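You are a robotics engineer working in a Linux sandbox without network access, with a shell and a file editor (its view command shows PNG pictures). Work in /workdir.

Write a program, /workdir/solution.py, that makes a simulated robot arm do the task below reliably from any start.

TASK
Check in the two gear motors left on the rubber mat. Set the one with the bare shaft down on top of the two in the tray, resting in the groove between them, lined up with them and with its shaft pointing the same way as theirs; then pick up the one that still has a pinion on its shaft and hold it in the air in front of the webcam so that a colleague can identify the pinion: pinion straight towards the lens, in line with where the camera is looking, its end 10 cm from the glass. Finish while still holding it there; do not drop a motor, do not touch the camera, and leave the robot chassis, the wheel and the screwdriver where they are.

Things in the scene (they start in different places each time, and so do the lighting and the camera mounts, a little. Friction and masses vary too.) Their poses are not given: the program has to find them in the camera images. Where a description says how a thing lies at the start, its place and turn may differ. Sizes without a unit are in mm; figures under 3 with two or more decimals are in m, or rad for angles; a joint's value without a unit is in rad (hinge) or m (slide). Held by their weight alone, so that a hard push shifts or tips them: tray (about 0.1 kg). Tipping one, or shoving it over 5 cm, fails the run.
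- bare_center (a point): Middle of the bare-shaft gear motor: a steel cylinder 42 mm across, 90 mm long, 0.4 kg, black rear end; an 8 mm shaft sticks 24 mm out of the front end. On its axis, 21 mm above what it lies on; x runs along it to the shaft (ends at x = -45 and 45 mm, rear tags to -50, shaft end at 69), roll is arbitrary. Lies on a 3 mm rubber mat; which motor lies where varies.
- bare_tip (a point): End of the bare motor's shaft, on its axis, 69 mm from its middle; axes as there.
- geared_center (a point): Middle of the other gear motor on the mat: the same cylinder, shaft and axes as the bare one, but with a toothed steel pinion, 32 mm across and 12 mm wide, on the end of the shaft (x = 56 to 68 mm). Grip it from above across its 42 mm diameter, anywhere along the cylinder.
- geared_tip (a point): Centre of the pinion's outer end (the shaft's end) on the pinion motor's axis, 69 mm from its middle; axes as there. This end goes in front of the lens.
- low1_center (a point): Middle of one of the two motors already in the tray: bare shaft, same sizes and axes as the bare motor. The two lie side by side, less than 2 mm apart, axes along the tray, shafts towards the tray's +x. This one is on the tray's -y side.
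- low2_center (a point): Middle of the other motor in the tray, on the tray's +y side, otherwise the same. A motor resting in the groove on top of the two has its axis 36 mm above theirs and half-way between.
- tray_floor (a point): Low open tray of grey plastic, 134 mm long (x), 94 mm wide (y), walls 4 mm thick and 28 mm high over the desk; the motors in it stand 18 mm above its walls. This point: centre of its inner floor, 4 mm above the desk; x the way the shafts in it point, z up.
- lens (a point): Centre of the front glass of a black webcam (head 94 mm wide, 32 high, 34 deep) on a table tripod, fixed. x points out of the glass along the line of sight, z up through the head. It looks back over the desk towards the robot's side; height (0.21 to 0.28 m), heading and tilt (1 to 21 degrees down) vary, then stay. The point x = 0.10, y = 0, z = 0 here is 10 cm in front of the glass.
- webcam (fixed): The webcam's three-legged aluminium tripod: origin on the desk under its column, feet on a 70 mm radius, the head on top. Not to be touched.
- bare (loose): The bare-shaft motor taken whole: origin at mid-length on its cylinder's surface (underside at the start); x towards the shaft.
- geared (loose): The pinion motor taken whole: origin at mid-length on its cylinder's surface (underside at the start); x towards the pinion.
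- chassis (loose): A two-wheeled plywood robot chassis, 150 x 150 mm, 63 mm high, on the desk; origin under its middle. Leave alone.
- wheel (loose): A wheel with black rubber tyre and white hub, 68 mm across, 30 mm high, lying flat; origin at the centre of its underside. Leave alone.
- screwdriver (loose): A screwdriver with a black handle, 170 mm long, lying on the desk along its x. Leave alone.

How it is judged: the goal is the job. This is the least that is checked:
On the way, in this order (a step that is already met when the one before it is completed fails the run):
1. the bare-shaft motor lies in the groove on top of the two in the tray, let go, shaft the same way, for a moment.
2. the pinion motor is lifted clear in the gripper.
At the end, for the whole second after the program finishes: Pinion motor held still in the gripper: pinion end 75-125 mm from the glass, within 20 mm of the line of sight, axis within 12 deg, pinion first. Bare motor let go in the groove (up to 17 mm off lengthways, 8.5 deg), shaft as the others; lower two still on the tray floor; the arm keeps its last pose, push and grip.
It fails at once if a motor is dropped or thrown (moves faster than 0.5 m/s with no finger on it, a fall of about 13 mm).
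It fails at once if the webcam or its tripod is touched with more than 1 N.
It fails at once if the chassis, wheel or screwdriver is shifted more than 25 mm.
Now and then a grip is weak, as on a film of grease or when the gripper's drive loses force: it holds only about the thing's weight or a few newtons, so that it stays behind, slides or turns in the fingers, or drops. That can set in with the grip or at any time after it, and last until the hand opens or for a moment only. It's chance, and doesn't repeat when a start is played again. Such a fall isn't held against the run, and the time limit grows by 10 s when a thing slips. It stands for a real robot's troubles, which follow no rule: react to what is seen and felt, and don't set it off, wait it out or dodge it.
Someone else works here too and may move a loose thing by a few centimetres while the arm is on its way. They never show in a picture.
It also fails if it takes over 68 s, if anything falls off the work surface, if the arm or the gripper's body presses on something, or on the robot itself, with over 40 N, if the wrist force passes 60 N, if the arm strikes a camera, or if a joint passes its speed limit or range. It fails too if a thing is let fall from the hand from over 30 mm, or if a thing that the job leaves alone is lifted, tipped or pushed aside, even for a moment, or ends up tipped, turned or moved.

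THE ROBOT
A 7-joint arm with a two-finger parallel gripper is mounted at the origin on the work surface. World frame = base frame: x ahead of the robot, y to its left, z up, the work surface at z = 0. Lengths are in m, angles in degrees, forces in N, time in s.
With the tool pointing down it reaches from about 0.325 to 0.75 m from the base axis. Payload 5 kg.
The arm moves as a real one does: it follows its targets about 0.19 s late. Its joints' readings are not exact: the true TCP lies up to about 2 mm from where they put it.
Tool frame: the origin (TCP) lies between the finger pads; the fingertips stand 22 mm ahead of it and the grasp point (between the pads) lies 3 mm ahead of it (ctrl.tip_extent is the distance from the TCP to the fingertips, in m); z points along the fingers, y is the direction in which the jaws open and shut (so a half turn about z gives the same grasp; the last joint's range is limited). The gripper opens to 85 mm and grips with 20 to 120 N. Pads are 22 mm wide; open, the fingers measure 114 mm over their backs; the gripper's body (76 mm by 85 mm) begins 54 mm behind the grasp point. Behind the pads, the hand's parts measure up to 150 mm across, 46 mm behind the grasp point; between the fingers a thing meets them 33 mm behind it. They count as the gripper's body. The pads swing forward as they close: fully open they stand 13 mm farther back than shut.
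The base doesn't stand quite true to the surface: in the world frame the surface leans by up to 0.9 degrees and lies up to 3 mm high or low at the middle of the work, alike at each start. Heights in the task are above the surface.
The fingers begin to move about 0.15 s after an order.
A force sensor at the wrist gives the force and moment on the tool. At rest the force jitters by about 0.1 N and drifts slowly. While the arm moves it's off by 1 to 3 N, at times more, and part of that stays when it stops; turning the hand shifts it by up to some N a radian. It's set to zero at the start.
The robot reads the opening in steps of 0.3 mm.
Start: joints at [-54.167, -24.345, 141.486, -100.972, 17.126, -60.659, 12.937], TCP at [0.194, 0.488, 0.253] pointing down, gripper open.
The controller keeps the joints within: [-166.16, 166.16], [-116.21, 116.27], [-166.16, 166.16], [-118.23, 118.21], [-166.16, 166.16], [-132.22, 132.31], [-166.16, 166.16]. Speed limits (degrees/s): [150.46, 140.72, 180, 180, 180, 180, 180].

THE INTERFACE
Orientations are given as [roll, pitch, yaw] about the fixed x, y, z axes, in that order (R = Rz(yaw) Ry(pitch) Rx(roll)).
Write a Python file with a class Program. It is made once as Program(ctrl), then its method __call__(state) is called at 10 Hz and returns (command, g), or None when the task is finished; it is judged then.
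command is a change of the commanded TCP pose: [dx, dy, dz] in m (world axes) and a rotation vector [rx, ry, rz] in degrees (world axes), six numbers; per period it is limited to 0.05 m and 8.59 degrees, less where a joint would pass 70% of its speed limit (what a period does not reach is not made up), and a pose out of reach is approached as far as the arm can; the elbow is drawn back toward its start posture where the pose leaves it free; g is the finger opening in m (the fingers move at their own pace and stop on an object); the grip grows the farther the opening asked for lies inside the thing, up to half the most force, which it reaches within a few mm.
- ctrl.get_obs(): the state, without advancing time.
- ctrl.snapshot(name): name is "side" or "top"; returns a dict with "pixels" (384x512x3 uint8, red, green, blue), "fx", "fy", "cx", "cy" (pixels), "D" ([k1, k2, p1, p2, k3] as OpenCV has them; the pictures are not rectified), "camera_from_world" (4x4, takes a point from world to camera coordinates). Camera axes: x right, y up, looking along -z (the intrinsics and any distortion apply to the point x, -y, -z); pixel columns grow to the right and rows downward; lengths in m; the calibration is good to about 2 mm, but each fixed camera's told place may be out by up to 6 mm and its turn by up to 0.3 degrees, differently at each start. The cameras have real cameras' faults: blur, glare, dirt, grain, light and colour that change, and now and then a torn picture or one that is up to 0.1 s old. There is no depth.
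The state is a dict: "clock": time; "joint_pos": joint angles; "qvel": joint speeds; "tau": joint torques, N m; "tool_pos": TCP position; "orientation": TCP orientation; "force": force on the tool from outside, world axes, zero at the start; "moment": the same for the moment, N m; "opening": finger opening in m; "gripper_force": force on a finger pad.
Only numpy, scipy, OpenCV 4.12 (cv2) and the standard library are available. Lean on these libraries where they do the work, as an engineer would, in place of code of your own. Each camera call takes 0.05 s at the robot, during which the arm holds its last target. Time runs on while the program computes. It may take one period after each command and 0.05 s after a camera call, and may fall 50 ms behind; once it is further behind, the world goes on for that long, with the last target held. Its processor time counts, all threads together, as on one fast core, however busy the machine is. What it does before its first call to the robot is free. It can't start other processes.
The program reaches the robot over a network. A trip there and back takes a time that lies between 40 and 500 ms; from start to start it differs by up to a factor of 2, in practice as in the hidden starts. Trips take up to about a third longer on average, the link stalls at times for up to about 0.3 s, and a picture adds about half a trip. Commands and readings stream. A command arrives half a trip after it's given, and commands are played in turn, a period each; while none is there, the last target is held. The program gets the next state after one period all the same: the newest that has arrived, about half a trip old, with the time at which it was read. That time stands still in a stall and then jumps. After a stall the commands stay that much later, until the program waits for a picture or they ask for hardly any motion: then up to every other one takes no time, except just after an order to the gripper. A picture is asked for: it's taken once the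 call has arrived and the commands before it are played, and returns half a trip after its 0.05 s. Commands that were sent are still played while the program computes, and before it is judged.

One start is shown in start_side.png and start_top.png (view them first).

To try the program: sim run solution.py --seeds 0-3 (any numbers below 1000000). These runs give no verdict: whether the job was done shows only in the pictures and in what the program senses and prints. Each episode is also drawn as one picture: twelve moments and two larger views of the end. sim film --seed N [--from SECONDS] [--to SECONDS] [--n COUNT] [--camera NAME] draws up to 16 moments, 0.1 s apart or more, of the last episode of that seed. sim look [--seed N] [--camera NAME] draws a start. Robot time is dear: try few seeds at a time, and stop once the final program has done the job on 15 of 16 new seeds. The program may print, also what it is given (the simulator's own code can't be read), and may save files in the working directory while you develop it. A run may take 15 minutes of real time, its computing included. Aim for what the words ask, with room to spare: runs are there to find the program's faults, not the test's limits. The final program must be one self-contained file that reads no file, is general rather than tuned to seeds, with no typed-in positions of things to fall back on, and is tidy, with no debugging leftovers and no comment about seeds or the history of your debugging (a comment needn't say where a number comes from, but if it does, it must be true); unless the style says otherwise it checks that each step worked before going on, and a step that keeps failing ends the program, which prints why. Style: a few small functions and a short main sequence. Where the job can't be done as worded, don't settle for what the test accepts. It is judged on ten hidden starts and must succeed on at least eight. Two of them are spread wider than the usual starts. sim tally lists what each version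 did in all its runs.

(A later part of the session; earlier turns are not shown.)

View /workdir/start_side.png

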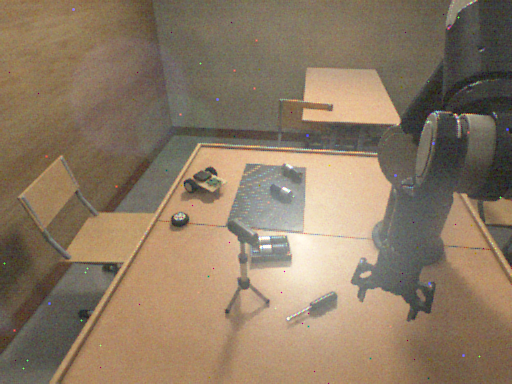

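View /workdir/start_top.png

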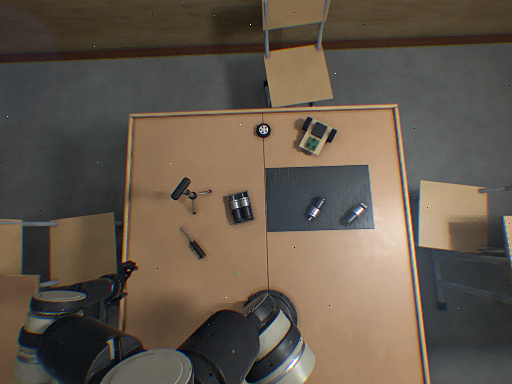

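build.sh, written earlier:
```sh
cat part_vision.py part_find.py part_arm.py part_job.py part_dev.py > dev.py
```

```bash
cd /workdir; cat build.sh; wc -l part_*.py; cat part_vision.py part_find.py
```

```bash
cd /workdir; cat part_arm.py part_job.py part_dev.py
```

```text
cat part_vision.py part_find.py part_arm.py part_job.py part_dev.py > dev.py
  291 part_arm.py
   20 part_dev.py
  182 part_find.py
  166 part_job.py
  319 part_vision.py
  978 total
"""Stack the bare gear motor in the tray, then show the pinion motor to the webcam.

Things are found by fitting simple 3-D models to the two cameras' pictures.  Grips are
chosen by playing them through a model of the arm, whose joint limits are close by.
Lengths are in m and angles in rad, unless a name or comment says otherwise.
"""
from collections import namedtuple
from itertools import product

import cv2
import numpy as np
from scipy.optimize import least_squares
from scipy.spatial.transform import Rotation as Rot

cv2.setNumThreads(1)

# ---------------------------------------------------------------- the cell

X, Y, Z = np.eye(3)
DESK_HEIGHT, DESK_SLOPE = -0.001, 0.0148   # under the base and along y; measured by touch
DESK = Rot.from_rotvec(DESK_SLOPE * X)
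MAT = 0.003
RADIUS, TIP = 0.021, 0.069                 # of a motor; TIP is from its middle
GROOVE = 0.004 + RADIUS + 0.036            # axis of the stacked motor above the desk
SHOW_DISTANCE = 0.10


class Retry(Exception):
    """A step went wrong in a way that another try may mend."""


class Lost(Retry):
    """Things are not where they were thought to be: look before trying again."""


class Pose(namedtuple("Pose", "p R")):
    """A position and a rotation."""

    def at(self, local):
        return self.p + self.R.apply(local)

    def times(self, other):
        return Pose(self.at(other.p), self.R * other.R)

    def inverse(self):
        return Pose(-self.R.inv().apply(self.p), self.R.inv())

    def shifted(self, by):
        return Pose(self.p + by, self.R)

    def rolled(self, angle):
        return Pose(self.p, self.R * turn(X, angle))


def turn(axis, angle):
    return Rot.from_rotvec(axis * angle)


def on_desk(x, y, heading, height):
    return Pose(np.array([x, y, DESK_HEIGHT + DESK_SLOPE * y + height]), DESK * turn(Z, heading))


def heading_of(pose):
    x, y, _ = pose.R.apply(X)
    return np.arctan2(y, x)


def azimuth_of(pose):
    return np.arctan2(pose.p[1], pose.p[0])


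def level(angles):
    """Horizontal unit vectors."""
    return np.stack([np.cos(angles), np.sin(angles), np.zeros_like(angles)], -1)


# ---------------------------------------------------------------- models of the things

# A part is the convex hull of its points, grown by a radius.  Its shade is only a first
# guess.  Parts of a lower rank are always drawn first.
Part = namedtuple("Part", "points radius shade rank glossy", defaults=[1, False])
BLACK, GREY, STEEL = 0.2, 0.45, 0.75
CIRCLE = level(np.linspace(0, 2 * np.pi, 20, endpoint=False))[:, :2]


def rod(axis, start, end, radius, shade):
    rims = [np.insert(radius * CIRCLE, axis, e, axis=1) for e in (start, end)]
    return Part(np.vstack(rims), 0, shade)


def box(centre, half, shade, radius=0.0, rank=1):
    corners = np.array(list(product((-1, 1), repeat=3))) * (np.array(half) - radius)
    return Part(corners + centre, radius, shade, rank)


def ranked(parts, rank):
    return [part._replace(rank=rank) for part in parts]


def points_of(parts):
    return np.vstack([part.points for part in parts])


def placed(parts, pose):
    matrix = pose.R.as_matrix().T
    return [part._replace(points=part.points @ matrix + pose.p) for part in parts]


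BARE = [rod(0, -0.045, 0.007, RADIUS, BLACK), rod(0, 0.007, 0.046, RADIUS, STEEL),
        rod(0, 0.046, TIP, 0.005, STEEL)]
GEARED = BARE[:2] + [rod(0, 0.046, 0.056, 0.005, GREY), rod(0, 0.056, 0.068, 0.016, STEEL)]
MOTORS = {"bare": BARE, "geared": GEARED}

# The tray, about the middle of its two motors on the desk; only their upper halves show.
TRAY = [box([0.0095, 0, 0.014], [0.067, 0.047, 0.014], GREY, rank=-1),
        box([0.0095, 0, 0.028], [0.063, 0.043, 0.0002], BLACK, rank=0)]
TRAY += [part._replace(points=part.points[part.points[:, 2] > -1e-6] + [0, y, 0.025])
         for y in (-0.0215, 0.0215) for part in BARE]

# The webcam's small dimensions are fitted to pictures of it; HEAD is about the tilt pivot.
FEET = 0.07 * level(np.radians([60, -60, 180])) + 0.005 * Z
HUB, COLLAR = 0.067, 0.167
TRIPOD = [rod(2, 0.058, 0.077, 0.0152, BLACK), rod(2, 0.077, 0.159, 0.0075, STEEL),
          rod(2, 0.159, 0.175, 0.011, BLACK)]
TRIPOD += [Part(np.array([foot, foot * 0.17 + 0.064 * Z]), 0.004, STEEL, -1) for foot in FEET]
TRIPOD += [box(foot, [0.0055] * 3, BLACK, 0.0053, 0) for foot in FEET]
HEAD_CENTRE = np.array([-0.0023, 0, 0.026])
GLASS = HEAD_CENTRE + 0.020 * X
HEAD = placed([box([0, 0, 0], [0.0147, 0.0474, 0.0155], BLACK, 0.0125)._replace(glossy=True),
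               rod(0, 0.0145, 0.0185, 0.012, GREY),
               box([-0.002, 0, -0.025], [0.003, 0.0095, 0.0035], BLACK, 0.001)],
              Pose(HEAD_CENTRE, Rot.identity()))



def finger(side):
    """A pad and its linkage when they hold a motor, in the tool's frame."""
    outline = np.array([[18, 10, -55], [16, 27, -18], [13, 42, -18], [12, 62, -45], [12, 56, -70]]) / 1000
    return [box([0, side * 0.0245, 0.002], [0.011, 0.0045, 0.018], BLACK),
            Part(np.vstack([outline * [1, side, 1], outline * [-1, side, 1]]), 0, BLACK)]


PALM = [box([0, 0, -0.075], [0.02, 0.04, 0.025], BLACK, 0.008), rod(2, -0.25, -0.1, 0.038, BLACK)]


def pivot_pose(x, y, heading, height, tilt):
    foot = on_desk(x, y, heading, 0)
    return Pose(foot.at(height * Z), foot.R * turn(Y, tilt))


def webcam_parts(x, y, heading, height, tilt):
    stand = TRIPOD + [rod(2, 0.175, height, 0.0047, STEEL)]
    return (placed(stand, on_desk(x, y, heading, 0))
            + placed(HEAD, pivot_pose(x, y, heading, height, tilt)))


# ---------------------------------------------------------------- fitting models to pictures

class View:
    """The median of a few pictures from one camera; offset corrects its told place."""

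    def __init__(self, shots, offset=0.0):
        shot = shots[0]
        self.extrinsic = shot["camera_from_world"][:3] * [[1], [-1], [-1]]
        self.focal = np.array([shot["fx"], shot["fy"]])
        self.centre = np.array([shot["cx"], shot["cy"]])
        self.radial = np.r_[np.asarray(shot["D"])[[4, 1, 0]], 1]
        self.offset = offset
        self.rgb = np.median([s["pixels"] for s in shots], axis=0).astype(np.float32)
        self.grey = cv2.cvtColor(self.rgb, cv2.COLOR_RGB2GRAY)
        self.channels = np.dstack([blur(self.grey, 0.6), blur(self.rgb[..., 0] - self.rgb[..., 2], 0.9)])

    def in_camera(self, points):
        return (points + self.offset) @ self.extrinsic[:, :3].T + self.extrinsic[:, 3]

    def project(self, points):
        q = self.in_camera(points)
        q = q[..., :2] / q[..., 2:]
        return q * np.polyval(self.radial, (q * q).sum(-1, keepdims=True)) * self.focal + self.centre

    def sample(self, image, points):
        u, v = np.moveaxis(self.project(points).round().astype(int), -1, 0)
        return image[v.clip(0, image.shape[0] - 1), u.clip(0, image.shape[1] - 1)]

    def distance(self, part, pixels):
        """How far each pixel lies outside the part's outline."""
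        hull = cv2.convexHull(self.project(part.points).astype(np.float32))[:, 0]
        edges = hull - np.roll(hull, 1, axis=0)
        normals = edges[:, ::-1] * [1, -1] / (np.hypot(*edges.T)[:, None] + 1e-9)
        normals = np.vstack([normals, CIRCLE]).astype(np.float32)
        outside = (normals @ pixels.T - (normals @ hull.T).max(1, keepdims=True)).max(0)
        return outside - part.radius * self.focal[0] / self.in_camera(part.points[0])[2]


def blur(image, sigma):
    return cv2.GaussianBlur(image, (0, 0), sigma)


class Patch:
    """The pixels round a model in one view, and how well the model explains them.

    The background is taken to be smooth, or to be like an earlier view, behind.
    """

    def __init__(self, view, parts, margin=3.5, behind=None, colour=1.5, window=None):
        window = window or parts
        corners = view.project(points_of(window))
        low = np.maximum(corners.min(0) - margin - 6, 0).astype(int)
        high = np.minimum(corners.max(0) + margin + 6, view.grey.shape[::-1]).astype(int)
        pixels = np.mgrid[low[0]:high[0], low[1]:high[1]].reshape(2, -1).T.astype(np.float32)
        self.pixels = pixels[np.min([view.distance(p, pixels) for p in window], axis=0) < margin]
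        self.view = view
        eye = [np.linalg.norm(view.in_camera(part.points.mean(0))) for part in parts]
        self.front_to_back = np.lexsort((eye, [-part.rank for part in parts]))
        u, v = self.pixels.astype(int).T
        values = view.channels[v, u] * [1, colour]
        self.values = (values - values.mean(0)) / (4 * values[:, 0].std())
        self.shadings = [self.shading(view.project(part.points).mean(0), 6) if part.glossy else 1
                         for part in parts]
        self.backdrop = self.shading(self.pixels.mean(0), 50)
        if behind is not None:
            self.backdrop = np.vstack([self.backdrop, behind.channels[v, u].T / values[:, 0].std()])
        self.weights = np.ones(len(u))

    def shading(self, centre, size):
        u, v = ((self.pixels - centre) / size).T
        return np.array([np.ones_like(u), u, v, u * u, u * v, v * v])

    def residual(self, parts):
        """Picture minus model, the shades of the parts and of the background being free."""
        free, layers, guess = np.ones(len(self.pixels)), [], 0
        for i in self.front_to_back:
            cover = free * (0.5 - 0.5 * np.tanh(self.view.distance(parts[i], self.pixels)))
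            free = free - cover
            layers.append(cover * self.shadings[i])
            guess = guess + cover * parts[i].shade
        basis = np.vstack([1 - free, free, free * self.backdrop, guess, *layers])
        brightness = self.unexplained(basis, 0)
        return np.c_[brightness, self.unexplained(basis[:2 + len(self.backdrop)], 1)]

    def unexplained(self, basis, channel):
        ridge = np.full(len(basis), 0.5)
        ridge[:3 + len(self.backdrop)] = 0.02
        weighted, values = basis * self.weights, self.values[:, channel]
        return values - np.linalg.solve(weighted @ basis.T + np.diag(ridge), weighted @ values) @ basis

    def discount_outliers(self, parts, scale):
        for _ in range(2):
            self.weights = 1 / (1 + ((self.residual(parts) / scale) ** 2).sum(1))

    def misfit(self, parts):
        """About 0 for a perfect model and 1 for a useless one."""
        self.discount_outliers(parts, 0.15)
        return np.mean(np.log1p(((self.residual(parts) / 0.15) ** 2).sum(1)))


def fit(views, build, start, steps, rounds=3, **patch_options):
    """Adjust the numbers x so that build(x, i) looks like views[i]; also gives the misfit."""
    x, steps = np.array(start, float), np.array(steps)
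    for scale in np.geomspace(0.3, 0.15, rounds):
        patches = [Patch(view, build(x, i), **patch_options) for i, view in enumerate(views)]
        for i, patch in enumerate(patches):
            patch.discount_outliers(build(x, i), scale)

        def residuals(u):
            return np.hstack([patch.residual(build(x + (u - 1) * steps, i)).T * patch.weights ** 0.5
                              for i, patch in enumerate(patches)]).ravel()

        x += (least_squares(residuals, np.ones(len(x)), diff_step=0.05, max_nfev=4, xtol=0.02).x - 1) * steps
    return x, np.mean([patch.misfit(build(x, i)) for i, patch in enumerate(patches)])


# ---------------------------------------------------------------- finding things

def desk_grid(step):
    """Points on the desk ahead of the robot, within a little more than its reach."""
    x, y = np.mgrid[0.2:0.9:step, -0.6:0.62:step].reshape(2, -1)
    points = np.c_[x, y, DESK_HEIGHT + DESK_SLOPE * y]
    return points[(np.hypot(x, y) > 0.36) & (np.hypot(x, y) < 0.95)]


def search_webcam(views):
    """Rough x, y, heading and height: dark hub, collar, feet and head in both views."""
    def spots(view, sigma):
        image = np.log(view.grey + 60)
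        depth = cv2.dilate(blur(image, 2.5 * sigma) - blur(image, sigma), np.ones((3, 3)))
        return np.log(depth.clip(0, 0.2) + 0.03)

    def darkness(points, sigma):
        return sum(view.sample(spots(view, sigma), points) for view in views)

    grid = desk_grid(0.005)
    column = darkness(grid + np.array([[HUB * Z], [COLLAR * Z]]), 2).sum(0)
    best = np.argsort(-column)[:300]
    grid, column = grid[best, None, None], column[best, None, None]
    heights, headings = np.arange(0.20, 0.30, 0.008), np.radians(np.arange(-260, -60, 6))
    feet = np.array([grid + 0.07 * level(headings + a) for a in np.radians([60, -60])])
    head = np.array([grid + heights[:, None, None] * Z + side * level(headings + np.pi / 2)
                     for side in (-0.03, 0, 0.03)])
    score = column + 0.5 * darkness(feet, 1.2).sum(0) + 0.6 * darkness(head, 3.2).sum(0)
    i, j, k = np.unravel_index(score.argmax(), score.shape)
    return *grid[i, 0, 0, :2], headings[k], heights[j] - HEAD_CENTRE[2] + 0.004


def find_webcam(views):
    """The lens's pose, and the correction to each camera that makes the two agree on it.

    The tilt shows mostly in how far the head stands ahead of the column.
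    """
    x, y, heading, height = search_webcam(views)
    found, misfit = fit(views, lambda v, i: webcam_parts(*v[2 * i:2 * i + 2], *v[4:]),
                        [x, y, x, y, heading, height, np.radians(11)],
                        [0.004] * 4 + [0.1, 0.004, 0.15], rounds=7, colour=0)
    places = found[:4].reshape(2, 2)
    place = np.average(places, axis=0, weights=[0.6, 0.4])
    pivot = pivot_pose(*place, *found[4:6], np.clip(found[6], *np.radians([1, 21])))
    if misfit > 0.45:
        raise Lost("the webcam was not found")
    return Pose(pivot.at(GLASS), pivot.R), np.c_[places - place, [0, 0]]


# How a motor looks from above, the mat being 0: for stretches along its axis, the mean
# brightness at 0, 3, 6 ... mm beside the axis.
BODY = [(-0.046, 0.007, [17, 14, 0, -22, -44, -54, -46, -28]), (0.007, 0.047, [97, 93, 80, 58, 37, 25, 15, 0])]
LOOKS = {"bare": BODY + [(0.047, 0.068, [55, 28, -10])],
         "geared": BODY + [(0.047, 0.056, [0, -12, -28]), (0.056, 0.068, [55, 55, 55, 55, 45, 22])]}
ON_MAT, ON_DESK, IN_TRAY = -12, 90, -20
CELL = 0.004
DESK_AREA = 0.30, 0.78, -0.52, 0.50


def motor_look(kind, backdrop):
    def look(x, y):
        image, inside = np.zeros_like(x) + backdrop, np.zeros(x.shape, bool)
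        for start, end, profile in LOOKS[kind]:
            beside = 0.003 * np.arange(len(profile))
            part = (x >= start) & (x < end) & (abs(y) <= beside[-1])
            image[part] = np.interp(abs(y[part]), beside, profile)
        return image, (abs(x - 0.011) < 0.066) & (abs(y) < 0.03)
    return look


def tray_look(x, y):
    outside = np.maximum(abs(x - 0.0095) - 0.067, abs(y) - 0.047)
    image, _ = motor_look("bare", np.where(outside < 0, IN_TRAY, ON_DESK))(x, abs(y) - 0.0215)
    return image, outside < 0.01


def rectify(view, points):
    return cv2.remap(np.log(view.grey + 30), view.project(points).astype(np.float32), None, cv2.INTER_LINEAR)


def search(view, look, height, area, count=1):
    """The best few (score, x, y, heading) in an area (x0, x1, y0, y1) for a look at a height."""
    def bands(image):
        return blur(image, 0.6), blur(image, 0.6) - blur(image, 2.5)

    half = 23
    edge = half * CELL
    x, y = np.mgrid[area[0] - edge:area[1] + edge:CELL, area[2] - edge:area[3] + edge:CELL]
    plane = np.dstack([x, y, DESK_HEIGHT + DESK_SLOPE * y + height])
    images = bands(rectify(view, plane))
    u, v = np.mgrid[-2 * half - 0.5:2 * half + 1, -2 * half - 0.5:2 * half + 1] * CELL / 2
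    headings, scores = np.radians(np.arange(0, 360, 7.5)), []
    for c, s, _ in level(headings):
        template, mask = (cv2.resize(np.float32(a), None, fx=0.5, fy=0.5, interpolation=cv2.INTER_AREA)
                          for a in look(c * u + s * v, c * v - s * u))
        mask /= mask.sum()
        scores.append([correlate(image, band, mask) for image, band in zip(images, bands(template))])
    scores = np.mean(scores, axis=1)
    best, found = scores.max(0), []
    for _ in range(count):
        i, j = np.unravel_index(best.argmax(), best.shape)
        found.append((best[i, j], *plane[i + half, j + half, :2], headings[scores[:, i, j].argmax()]))
        cv2.circle(best, (int(j), int(i)), 11, -1, -1)
    return found


def correlate(image, template, mask):
    """Normalised correlation under a mask, damped where the image is flat."""
    def slide(image, kernel):
        return cv2.matchTemplate(image, kernel, cv2.TM_CCORR)

    template = template - (template * mask).sum()
    variance = (slide(image ** 2, mask) - slide(image, mask) ** 2).clip(0) + 0.04 ** 2
    return slide(image, template * mask) / np.sqrt(variance * (template ** 2 * mask).sum())


def around(pose, reach):
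    x, y, _ = pose.p
    return x - reach, x + reach, y - reach, y + reach


def find_tray(views, last=None):
    """The middle of the tray's two motors, on the desk; x runs along their shafts."""
    score, *start = search(views[0], tray_look, 0.032, around(last, 0.07) if last else DESK_AREA)[0]
    if last and score < 0.6:               # a third motor on top spoils the match
        start = *last.p[:2], heading_of(last)
    elif score < 0.5:
        raise Lost("the tray was not found")
    found, _ = fit(views, lambda v, _: placed(TRAY, on_desk(*v, 0)), start, [0.004, 0.004, 0.1])
    LOG('tray', score)
    return on_desk(*found, 0)


def find_stacked(views, tray):
    """How far ahead of the lower two a motor lies in the groove; None if none lies there."""
    def stack(v, _=0):
        on_top = placed(ranked(BARE, 2), Pose(v[3] * X + GROOVE * Z, Rot.identity()))
        return placed(TRAY + on_top, on_desk(*v[:3], 0))

    start = *tray.p[:2], heading_of(tray)
    fits = [fit(views, stack, [*start, along], [0.004, 0.004, 0.1, 0.004]) for along in (-0.012, 0.012)]
    found, _ = min(fits, key=lambda result: result[1])
    patches = [Patch(view, stack(found), window=stack(found)[len(TRAY):]) for view in views]
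    misfit, without = (sum(patch.misfit(stack(v)) for patch in patches) for v in (found, [*start, 1]))
    LOG('stacked along', found[3] * 1e3, misfit / without)
    return found[3] if misfit < 1.04 * without else None


def mat_share(top, pose):
    """How much of a place's surroundings is darker than the desk and not of its colour."""
    red, _, blue = top.sample(blur(top.rgb, 1), pose.p + 0.05 * level(np.linspace(0, 2 * np.pi, 40))).T
    desk = np.median(top.sample(top.rgb, desk_grid(0.03)), axis=0)
    return np.mean((red - blue < 0.4 * (desk[0] - desk[2])) & (red < 0.85 * desk[0]))


Sighting = namedtuple("Sighting", "score pinion pose")


def examine(top, area, height, backdrop):
    """The motor in a small area; its pinion evidence is about -0.06 if bare, 0.07 if geared."""
    bare, geared = (search(top, motor_look(kind, backdrop), height + 0.004, area)[0] for kind in LOOKS)
    score, *place = max(bare, geared)
    pose = on_desk(*place, height)
    x, y = np.mgrid[0.015:0.072:0.002, -0.03:0.031:0.002]
    front = rectify(top, pose.at(np.c_[x.ravel(), y.ravel(), 0 * x.ravel()]).reshape(*x.shape, 3))
    wide = cv2.morphologyEx(cv2.blur(front, (1, 3)), cv2.MORPH_OPEN, np.ones((1, 10)))[:, 13:18].max(1)
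    tip = x[:, 0] > 0.056
    beside = np.median(front[tip][:, abs(y[0]) > 0.021])
    width = np.clip((wide[tip].max() - beside) / (wide[:13].mean() - beside), 0, 1) if backdrop == ON_MAT else 0.3
    return Sighting(score, geared[0] - bare[0] + 0.06 * (width - 0.3), pose)


def find_motors(top, on_mat, plausible):
    """Up to three likely motors on the mat, or on the bare desk."""
    height, backdrop = (MAT + RADIUS, ON_MAT) if on_mat else (RADIUS, ON_DESK)
    found, gearboxes = [], []
    for score, *place in search(top, motor_look("geared", backdrop), height + 0.004, DESK_AREA, 12):
        pose = on_desk(*place, height)
        gearbox, share = pose.shifted(0.027 * pose.R.apply(X)), mat_share(top, pose)
        if score < 0.55 or len(found) == 3 or any(np.linalg.norm(gearbox.p - p) < 0.035 for p in gearboxes):
            continue
        gearboxes.append(gearbox.p)
        if (share > 0.35 if on_mat else share < 0.6) and plausible(pose):
            found.append(examine(top, around(gearbox, 0.036), height, backdrop))
            LOG('cand', on_mat, found[-1].pose.p, share, *found[-1][:2])
    return found


def shift_seen(before, after, parts, least=0.8):
    """How far a thing has slid between two views of one camera; None if it isn't recognised."""
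    pixels = Patch(before, parts, margin=1.5).pixels.astype(int)
    (u0, v0), (u1, v1), reach = pixels.min(0), pixels.max(0) + 1, 18
    mask = np.zeros(before.grey.shape, np.float32)
    mask[pixels[:, 1], pixels[:, 0]] = 1 / len(pixels)
    old, new = (blur(np.log(view.grey + 30), 0.8) for view in (before, after))
    new = cv2.copyMakeBorder(new, *[reach] * 4, cv2.BORDER_REPLICATE)
    match = correlate(new[v0:v1 + 2 * reach, u0:u1 + 2 * reach], old[v0:v1, u0:u1], mask[v0:v1, u0:u1])
    _, score, _, peak = cv2.minMaxLoc(cv2.resize(match, None, fx=5, fy=5, interpolation=cv2.INTER_CUBIC))
    middle = points_of(parts).mean(0)
    per_cm = before.project(middle + 0.01 * DESK.apply([X, Y])) - before.project(middle)
    shift = 0.01 * np.linalg.solve(per_cm.T, (np.array(peak) - 2) / 5 - reach)
    LOG('shift', shift * 1e3, score)
    return DESK.apply(np.r_[shift, 0]) if score > least else None


def slip_seen(side, behind, kind, tool, held):
    """Where the side camera sees a held motor, and how far it has turned in the fingers."""
    near = np.sign(side.in_camera(tool.at(-Y))[2] - side.in_camera(tool.at(Y))[2])
    hand = ranked(finger(-near), 0) + ranked(finger(near), 2) + ranked(PALM, 3)
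    across, down = side.extrinsic[:2, :3]

    def poses(v):
        seen = tool.shifted(v[0] * across + v[1] * down)
        return seen, seen.times(held).times(Pose(v[2] * X, turn(Y, v[3])))

    def parts(v, _=0):
        seen, motor = poses(v)
        return placed(hand, seen) + placed(MOTORS[kind], motor)

    window = dict(window=[box(tool.times(held).p, [0.001] * 3, 0)], margin=27, behind=behind)
    steps = [0.004, 0.004, 0.004, 0.1]
    straight, misfit = fit([side], lambda v, _: parts([*v, 0]), [0, 0, 0], steps[:3], **window)
    patch = Patch(side, parts([*straight, 0]), **window)
    start = min(([*straight, angle] for angle in np.radians(np.arange(-50, 51, 10))),
                key=lambda v: patch.misfit(parts(v)))
    turned, better = fit([side], parts, start, steps, **window)
    LOG('slip', straight * 1e3, turned * [1e3, 1e3, 1e3, 57.3], misfit, better / misfit)
    global DBG; DBG = parts(turned)
    return poses([*straight, 0])[1], turned[3] if better < 0.97 * misfit else 0.0
```

```text


# ---------------------------------------------------------------- planning the arm's moves

# Each joint's place in the link before it, and its axis; the last place is the TCP.
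LINKS = np.array([0.3626 * Z, 0.1105 * Y, 0.4212 * Z, -0.0957 * Y, 0.3402 * Z, -0.0692 * Y, 0.3509 * Z])
AXES = np.array([Z, Y, Z, -Y, Z, -Y, Z])
ROOMY_LIMITS = np.radians([163, 85, 163, 116, 160, 125, 157])
PERIOD, SPEED, TURN_SPEED = 0.1, 0.43, np.radians(80)
TRAVEL = 0.135                             # height of a carried motor's axis
HOVER = 0.075                              # above the grip, for a last look
FINGERTIPS = 0.0203                        # ahead of the TCP when they hold a motor
WIDE, NARROW, LOOSE, LIGHT, FIRM = 0.08, 0.066, 0.0416, 0.041, 0.03    # finger openings


def forward(q):
    """The TCP's position and rotation matrix, and the Jacobian."""
    p, matrix, origins, axes = np.zeros(3), np.eye(3), [], []
    for link, axis, step in zip(LINKS, AXES, Rot.from_rotvec(AXES * q[:, None]).as_matrix()):
        p = p + matrix @ link
        origins.append(p)
        axes.append(matrix @ axis)
        matrix = matrix @ step
    return p, matrix * [-1, -1, 1], np.vstack([np.cross(axes, p - origins).T, np.transpose(axes)])


def to_coords(pose, near_yaw):
    """A tool pose as radius, azimuth, height, yaw (not wrapped) and lean about x and y."""
    lean = Rot.align_vectors([pose.R.apply(Z)], [-Z])[0]
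    yaw = heading_of(Pose(pose.p, lean.inv() * pose.R))
    yaw += 2 * np.pi * np.round((near_yaw - yaw) / (2 * np.pi))
    x, y, z = pose.p
    return np.r_[np.hypot(x, y), np.arctan2(y, x), z, yaw, lean.as_rotvec()[:2]]


def to_pose(coords):
    radius, azimuth, z, yaw, lean_x, lean_y = coords
    return Pose(radius * level(azimuth) + z * Z,
                Rot.from_rotvec([lean_x, lean_y, 0]) * Rot.from_euler("xz", [np.pi, yaw]))


def route(start, end, webcam, speed=SPEED):
    """Tool coordinates for each period of a smooth move round the base, inside the webcam."""
    s = np.linspace(0, 1, 60)[:, None]
    for bend in (0, 0.05, 0.1, 0.2, 0.4):
        path = start + s * (end - start)
        path[:, 2] += abs(end[2] - start[2]) * s[:, 0] * (1 - s[:, 0]) * (abs(end[1] - start[1]) > 0.1)
        bow = bend * 4 * s[:, 0] * (1 - s[:, 0])
        path[:, 0] = np.maximum(path[:, 0] - bow, np.minimum(path[:, 0], 0.48))
        path[:, 2] += np.minimum(bow, 0.1) / 2
        points = path[:, :1] * level(path[:, 1]) + path[:, 2:3] * Z
        gaps = np.linalg.norm((points - webcam)[:, :2], axis=1)
        if gaps.min() > min(0.19, gaps[0] - 0.005, gaps[-1] - 0.005):
            break
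    times = np.maximum(np.linalg.norm(np.diff(points, axis=0), axis=1) / speed,
                       np.linalg.norm(np.diff(path[:, 3:], axis=0), axis=1) / TURN_SPEED)
    times = np.r_[0, np.cumsum(times + 1e-6)]
    ticks = np.linspace(0, times[-1], int(times[-1] / PERIOD) + 2)[1:]
    steps = np.diff(np.r_[0, ticks])
    ticks = np.cumsum(np.convolve(steps, np.array([1, 2, 2, 2, 1]) / 8))
    return np.array([np.interp(ticks, times, column) for column in path.T]).T


def rehearse(q, rest, path):
    """Follow a path as the controller would: the joints at its end, and the worst miss."""
    worst = 0
    for coords in path[::-3][::-1]:
        goal = to_pose(coords)
        for pull in (0.06, 0):
            p, matrix, jacobian = forward(q)
            error = np.r_[goal.p - p, Rot.from_matrix(goal.R.as_matrix() @ matrix.T).as_rotvec()]
            step, free = pull * (rest - q) * [1, 1, 1, 1, 1, 1, 0], np.ones(7, bool)
            for _ in range(3):
                part = jacobian * free
                step += part.T @ np.linalg.solve(part @ part.T + 3e-4 * np.eye(6), error - jacobian @ step)
                allowed = np.clip(q + step, -ROOMY_LIMITS, ROOMY_LIMITS) - q
                if np.allclose(allowed, step):
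                    break
                step, free = allowed, free & np.isclose(allowed, step)
            q = q + step
        miss = error - jacobian @ step
        worst = max(worst, np.linalg.norm(miss[:3]) + 0.1 * np.linalg.norm(miss[3:]))
    return q, worst


def grips(deepest):
    """(lean, roll, motor in the tool's frame) for ways to grip a lying motor, upright first."""
    angles = np.radians([0, 9, -9, 17, -17])
    for roll, pitch in sorted(product(angles, angles), key=lambda pair: np.hypot(*pair))[:21]:
        depth = min(deepest, 0.017 - 0.028 * abs(np.sin(roll)) - 0.011 * abs(np.sin(pitch)))
        for flip in (0, np.pi):
            rotation = Rot.from_euler("YXZ", [pitch, np.pi, flip])
            yield np.hypot(roll, pitch), roll, Pose((FINGERTIPS - depth) * Z, rotation.inv())


def crowding(tool, opening, obstacles):
    """How deep any of some points lies in the hand, with a margin round it."""
    x, y, z = tool.inverse().at(obstacles).T
    boxes = (0.014, opening / 2 + 0.017, 0.02), (0.02, opening / 2 + 0.033, -0.03), (0.055, 0.055, -0.06)
    return max(np.min([dx - abs(x), dy - abs(y), dz - z], axis=0).max() + 0.01 for dx, dy, dz in boxes).clip(0)


def outline(parts):
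    """Points spread over the parts."""
    return np.vstack([np.linspace(part.points, part.points[::-1], 7).reshape(-1, 3) for part in parts]
                     + [np.linspace(*np.split(part.points, 2), 7).reshape(-1, 3) for part in parts])


def tool_for(motor, held):
    return motor.times(held.inverse())


# ---------------------------------------------------------------- moving the arm

Grip = namedtuple("Grip", "hover down held opening")


class Arm:
    """Moves are generators that yield one (command, opening) a period."""

    def __init__(self, state):
        self.state = state
        self.rest = self.joints()
        self.target = to_coords(self.tool(), azimuth_of(self.tool()))
        self.opening = WIDE
        self.grip = None                   # while a motor is held
        self.firm = False                  # while it should be held with full force
        self.head = np.array([9 * X])      # points of the webcam's head, once it is found

    def joints(self):
        return np.radians(self.state["joint_pos"])

    def tool(self):
        return Pose(self.state["tool_pos"], Rot.from_euler("xyz", self.state["orientation"], degrees=True))

    def route(self, start, end, speed=SPEED):
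        return route(start, end, self.head.mean(0), speed)

    def step(self, coords):
        old, new = to_pose(self.target), to_pose(coords)
        self.target = np.array(coords)
        yield np.r_[new.p - old.p, (new.R * old.R.inv()).as_rotvec(degrees=True)], self.opening
        if self.grip and self.state["opening"] < 2 * RADIUS - 0.006:
            near = np.linalg.norm(self.tool().p - to_pose(self.grip.down).p) < 0.05
            self.grip, self.firm = None, False
            raise (Retry if near else Lost)("the motor slipped out of the fingers")
        if self.firm and self.state["gripper_force"] < 35:
            self.firm = False
            raise Retry("the grip is weak")

    def wait(self, seconds):
        for _ in range(round(seconds / PERIOD)):
            yield from self.step(self.target)

    def move(self, end, speed=SPEED, settle=True, force=20):
        for _ in range(3):
            for coords in self.route(self.target, end, speed):
                yield from self.step(coords)
                if np.linalg.norm(self.state["force"]) > force:
                    yield from self.step(to_coords(self.tool().shifted(0.005 * Z), self.target[3]))
                    raise Lost("the hand ran into something")
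            if not settle or (yield from self.arrive()):
                return
        raise Retry("the arm could not reach its goal")

    def arrive(self):
        """Wait for the arm to catch up; if it comes to rest elsewhere, start again from there."""
        goal, began = to_pose(self.target), self.state["clock"]
        while True:
            yield from self.wait(PERIOD)
            tool, waited = self.tool(), self.state["clock"] - began
            miss = max(np.linalg.norm(tool.p - goal.p), 0.15 * (tool.R * goal.R.inv()).magnitude())
            if miss < 0.002:
                return True
            if waited > 2 or (waited > (0.8 if miss > 0.005 else 1.4) and abs(self.state["qvel"]).max() < 8):
                LOG('resync', (tool.p - goal.p) * 1e3, self.state['joint_pos'])
                self.target = to_coords(tool, self.target[3])
                return False

    def move_near(self, pose, speed):
        """Move to a pose without a large turn of the hand."""
        yield from self.move(to_coords(pose, self.target[3]), speed)

    def rise(self):
        if self.target[2] < TRAVEL:
            yield from self.move(np.r_[self.target[:2], TRAVEL + 0.01, self.target[3:]], 0.25, False, 40)

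    def stand_aside(self, azimuth):
        """Clear the top camera's view of what lies at an azimuth, or to the right of it."""
        yield from self.rise()
        azimuth += np.radians(48)
        yaw = azimuth + np.clip(self.target[3] - self.target[1], -1.5, 1.5)
        yield from self.move(np.array([0.52, azimuth, 0.25, yaw, 0, 0]), settle=False)
        yield from self.wait(0.3)

    def fingers(self, opening):
        """Open or shut, and wait until the fingers stand still."""
        self.opening, began, readings = opening, self.state["clock"], {}
        while self.state["clock"] - began < 2:
            yield from self.wait(PERIOD)
            readings[self.state["clock"]] = self.state["opening"]
            if self.state["clock"] - began > 0.6 and np.ptp(list(readings.values())[-3:]) < 0.001:
                return

    def take(self, grip):
        """Squeezing drives the pads forward, so tighten only as the motor leaves the ground."""
        yield from self.move(grip.down, 0.15)
        yield from self.fingers(LIGHT)
        if abs(self.state["opening"] - 2 * RADIUS) > 0.004:
            raise Lost("the fingers did not close on the motor")
        self.grip = grip
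        yield from self.step(self.target + [0, 0, 0.003, 0, 0, 0])
        yield from self.wait(PERIOD)
        yield from self.fingers(FIRM)
        self.firm = True
        yield from self.wait(PERIOD)
        yield from self.rise()

    def loosen(self):
        """In a loose grip the motor gives way in the fingers, which limits any contact force."""
        self.opening, self.firm = LOOSE, False

    def release(self, opening):
        self.grip, self.firm = None, False
        yield from self.fingers(opening)

    def put_back(self):
        """Lay a badly held motor down where it was taken."""
        grip = self.grip
        if abs(self.target[:2] - grip.down[:2]).max() > 0.005:
            yield from self.rise()
            yield from self.move(grip.hover, settle=False)
        if self.target[2] > grip.down[2] + 0.035:
            yield from self.move(grip.down + [0, 0, 0.03, 0, 0, 0], 0.15, settle=False)
        self.loosen()
        yield from self.move(grip.down + [0, 0, 0.003, 0, 0, 0], 0.04, force=45)
        yield from self.release(grip.opening)

    def lower_until_touch(self, most, force):
        """Creep down until the motor rests; contact is stiff, so pause when the readings do."""
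        self.loosen()
        yield from self.wait(0.3)
        hanging, floor, seen = self.state["force"][2], self.target[2] - most, None
        while self.state["force"][2] - hanging < force:
            if self.target[2] < floor:
                raise Lost("the motor found nothing to rest on")
            fresh, seen = self.state["clock"] != seen, self.state["clock"]
            yield from self.step(self.target - [0, 0, 0.00035 * fresh, 0, 0, 0])
        yield from self.step(self.target + [0, 0, 0.003, 0, 0, 0])

    def easiest(self, start, q, pose):
        """(cost, coordinates, joints) for the better way of turning the hand to a pose."""
        options = []
        for yaw in {to_coords(pose, azimuth_of(pose) + side)[3].round(6) for side in (-0.6, 0.6)}:
            end = to_coords(pose, yaw)
            path = self.route(start, end)
            q_end, miss = rehearse(q, self.rest, path)
            options.append((0.002 * len(path) + miss / 0.004, end, q_end))
        return min(options, key=lambda option: option[0])

    def best_carry(self, held, goal, rolls, start=None):
        """(cost, coordinates, roll) to bring a held motor to a goal, rolled about its own axis."""
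        best = (np.inf,)
        for roll in np.radians(rolls):
            if abs(roll) > best[0] - 0.1:
                break
            tool = tool_for(goal.rolled(roll), held)
            cost, coords, _ = self.easiest(*(start or (self.target, self.joints())), tool)
            cost += abs(roll) + crowding(tool, NARROW + 0.03, self.head) / 0.02
            if cost < best[0]:
                best = cost, coords, roll
        return best

    def best_grip(self, motor, deepest, obstacles, goal, rolls):
        """The most upright grip that is clear of obstacles and has motor and goal in reach."""
        best = (np.inf, None)
        for lean, roll, held in grips(deepest):
            if 2 * lean > best[0] - 0.1:
                break
            tool = tool_for(motor.rolled(roll), held)
            cost, hover, q = self.easiest(self.target, self.joints(), tool.shifted(HOVER * Z))
            down = to_coords(tool, hover[3])
            q, miss = rehearse(q, self.rest, self.route(hover, down))
            opening = NARROW if crowding(tool, WIDE, obstacles) > 0 else WIDE
            cost += 2 * lean + miss / 0.002 + crowding(tool, opening, obstacles) / 0.015
            if cost < best[0]:
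                cost += self.best_carry(held, goal, rolls, (down, q))[0]
            if cost < best[0]:
                best = cost, Grip(hover, down, held, opening)
        LOG('grip cost', best[0], np.degrees(best[1].down[[1, 3, 4, 5]]), best[1].opening)
        return best[1]


# ---------------------------------------------------------------- the job

STACK_ROLLS, SHOW_ROLLS = (0, 8, -8), (0, 12, -12, 24, -24)    # degrees
TRIES = 6


class Program:
    def __init__(self, ctrl):
        self.ctrl, self.arm, self.steps = ctrl, None, self.run()
        self.offsets = np.zeros((2, 3))    # corrections to the top and side cameras
        self.first_top = self.side = None  # the side view is from when things were last found
        self.lens = self.tray = None
        self.motors = {}                   # where they lie, by kind
        self.stacked = self.lost = False

    def __call__(self, state):
        self.arm = self.arm or Arm(state)
        self.arm.state = state
        return next(self.steps, None)

    def run(self):
        for _ in range(TRIES):
            try:
                if not self.motors:
                    self.survey()
                yield from self.recover()
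                if not self.stacked:
                    yield from self.stack()
                yield from self.show()
                print("Done: the bare motor is stacked and the pinion is held before the lens.")
                return
            except Retry as reason:
                self.lost |= isinstance(reason, Lost)
                print(f"{self.arm.state['clock']:.1f} s: {reason}")
        print(f"Stopped: the job went wrong {TRIES} times, for the reasons above.")

    def view(self, camera):
        shots = [self.ctrl.snapshot(camera) for _ in range(3)]
        return View(shots, self.offsets[("top", "side").index(camera)])

    def survey(self):
        """Find everything while the arm is still out of the way."""
        self.offsets = np.zeros((2, 3))
        top, side = views = self.view("top"), self.view("side")
        self.lens, self.offsets = find_webcam(views)
        top.offset, side.offset = self.offsets
        self.arm.head = outline(placed(HEAD[:1], self.lens.times(Pose(-GLASS, Rot.identity()))))
        self.first_top, self.side = views
        self.tray = find_tray(views)
        self.locate_motors(top, ["bare", "geared"], anywhere=False)

    def locate_motors(self, top, kinds, anywhere):
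        """Look on the mat and, if a motor may have fallen, for something new on the desk."""
        def free(pose):
            return np.linalg.norm(pose.p - self.tray.p) > 0.06 and 0.37 < np.hypot(*pose.p[:2]) < 0.78

        def new(pose):
            shift = shift_seen(top, self.first_top, placed(BARE, pose))
            return (free(pose) and azimuth_of(pose) < self.arm.target[1] - 0.4
                    and (shift is None or np.linalg.norm(shift) > 0.06))

        def stayed(motor, kind):
            return 0.1 * (anywhere and np.linalg.norm(motor.pose.p - self.motors[kind].p) < 0.015)

        found = find_motors(top, True, free)
        if anywhere and sum(motor.score > 0.66 for motor in found) < len(kinds):
            found += [motor for motor in find_motors(top, False, new)
                      if all(np.linalg.norm(motor.pose.p - other.pose.p) > 0.04 for other in found)]
        found = sorted(found, key=lambda motor: motor.score)[-len(kinds):]
        found.sort(key=lambda motor: motor.pinion + stayed(motor, "geared") - stayed(motor, "bare"))
        if len(found) < len(kinds) or found[-1].pinion < -0.03:
            raise Lost("a motor was not found")
        self.motors.update(zip(kinds, (motor.pose for motor in found)))
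        self.lost = False

    def look_again(self):
        """Stand aside, see whether the bare motor is stacked well, and find the loose motors."""
        yield from self.arm.stand_aside(max(azimuth_of(self.tray), min(self.arm.target[1], 0.5)))
        top, self.side = views = self.view("top"), self.view("side")
        self.tray = find_tray(views, self.tray)
        as_at_first = shift_seen(top, self.first_top, placed(TRAY[2:], self.tray), least=0.91) is not None
        along = None if as_at_first else find_stacked(views, self.tray)
        self.locate_motors(top, ["bare", "geared"] if along is None else ["geared"], anywhere=True)
        self.stacked = along is not None and abs(along) < 0.012
        if along is not None:
            self.motors["bare"] = self.groove().shifted(along * self.tray.R.apply(X))

    def recover(self):
        """Get ready for another try: an empty hand, and things known to be where they are."""
        if self.arm.grip:
            yield from self.arm.put_back()
        elif self.arm.opening < NARROW:
            yield from self.arm.release(WIDE)
        if self.lost:
            yield from self.look_again()

    def groove(self):
        return self.tray.times(Pose(GROOVE * Z, Rot.identity()))

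    def obstacles(self, kind):
        other = placed(GEARED, self.motors["geared" if kind == "bare" else "bare"])
        tray = placed(TRAY, self.tray) if np.linalg.norm(self.motors[kind].p - self.groove().p) > 0.04 else []
        return np.vstack([outline(other + tray), self.arm.head])

    def pick(self, kind, deepest, goal, rolls):
        """Hover over a motor, see whether someone has moved it, and lift it."""
        arm, motor = self.arm, self.motors[kind]
        grip = arm.best_grip(motor, deepest, self.obstacles(kind), goal, rolls)
        arm.opening = grip.opening
        if np.linalg.norm(arm.tool().p[:2] - motor.p[:2]) > 0.05 or abs(arm.target[3] - grip.hover[3]) > 0.2:
            yield from arm.rise()
        yield from arm.move(grip.hover)
        shift = shift_seen(self.side, self.view("side"), placed(BARE, motor))
        if shift is None:
            raise Lost(f"the {kind} motor is not where it was")
        if np.linalg.norm(shift) > 0.005:
            grip = arm.best_grip(motor.shifted(shift), deepest, self.obstacles(kind), goal, rolls)
            arm.opening = grip.opening
            yield from arm.move(grip.hover)
        yield from arm.take(grip)

    def check_hold(self, kind, side, most_turn):
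        """How far the held motor is seen from where it should be, and how far it has turned."""
        expected = self.arm.tool().times(self.arm.grip.held)
        seen, turned = slip_seen(side, self.side, kind, self.arm.tool(), self.arm.grip.held)
        error = seen.p - expected.p
        LOG('error', expected.R.inv().apply(error) * 1e3)
        if abs(turned) > most_turn or np.linalg.norm(error) > 0.025:
            raise Retry(f"the {kind} motor has slid or turned in the fingers")
        return error, turned

    def stack(self):
        """Set the bare motor down in the groove and check that it lies there."""
        arm, above = self.arm, self.groove().shifted((TRAVEL - GROOVE) * Z)
        yield from self.pick("bare", 0.009, above, STACK_ROLLS)
        _, coords, roll = arm.best_carry(arm.grip.held, above, STACK_ROLLS)
        yield from arm.move(coords)
        side = self.view("side")
        shift = shift_seen(self.side, side, placed(TRAY, self.tray), least=0.6)
        if shift is None:
            raise Lost("the tray is not where it was")
        error, turned = self.check_hold("bare", side, np.radians(18))
        shift, along = shift * (np.linalg.norm(shift) > 0.005), self.tray.R.apply(X)
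        goal = self.groove().shifted(shift - 0.7 * (error @ along) * along)    # the error is noisy
        gap = 0.009 + 0.05 * abs(np.sin(turned))
        yield from arm.move_near(tool_for(goal.rolled(roll).shifted(gap * Z), arm.grip.held), 0.12)
        yield from arm.lower_until_touch(gap + 0.007, 2.5 if abs(turned) < 0.1 else 7)
        LOG('touch', (arm.tool().times(arm.grip.held).p - goal.p) * 1e3)
        self.tray, self.lost = self.tray.shifted(shift), True
        yield from arm.release(NARROW)
        yield from self.look_again()
        if not self.stacked:
            raise Retry("the bare motor does not lie well in the groove")

    def show(self):
        """Hold the pinion motor on the webcam's line of sight, pinion first."""
        arm, goal = self.arm, self.lens.times(Pose((SHOW_DISTANCE + TIP) * X, turn(Z, np.pi)))
        standoff = goal.shifted(0.03 * level(heading_of(self.lens)) + 0.01 * Z)
        yield from self.pick("geared", 0.014, standoff, SHOW_ROLLS)
        _, coords, roll = arm.best_carry(arm.grip.held, standoff, SHOW_ROLLS)
        yield from arm.move(coords, settle=False)
        yield from arm.move_near(tool_for(goal.rolled(roll), arm.grip.held), 0.1)
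        error, _ = self.check_hold("geared", self.view("side"), np.radians(10))
        yield from arm.move_near(tool_for(goal.shifted(-error).rolled(roll), arm.grip.held), 0.05)


import pickle, time
np.set_printoptions(precision=2, suppress=True, linewidth=200)
REC = dict(states=[], views=[], name=f'runs/r_{time.time():.3f}_{np.random.default_rng().integers(1000)}.pkl')
def LOG(*a):
    print('  [%.1f]' % (REC['states'][-1][0]['clock'] if REC['states'] else 0), *[round(float(x), 3) if isinstance(x, (float, np.floating)) else x for x in a])
_Program = Program
class Program(_Program):
    def __call__(s, st):
        REC['states'].append((st, None if s.arm is None else s.arm.target.copy(), None if s.arm is None else (s.arm.opening, s.arm.grip is not None)))
        if len(REC['states']) == 1: print('  file', REC['name'])
        r = super().__call__(st)
        if r is None or len(REC['states']) % 100 == 0: pickle.dump(REC, open(REC['name'], 'wb'))
        return r
    def view(s, camera, count=3):
        shots = [s.ctrl.snapshot(camera) for _ in range(count)]
        t = lambda p: None if p is None else tuple(p)
        REC['views'].append(dict(cam=camera, shots=shots, state=s.arm.state, held=t(s.arm.grip.held if s.arm.grip else None), kind="geared" if s.stacked else "bare", tray=t(s.tray), lens=t(s.lens), offsets=s.offsets, motors={k: t(v) for k, v in s.motors.items()}))
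        return View(shots, s.offsets[("top", "side").index(camera)])
```

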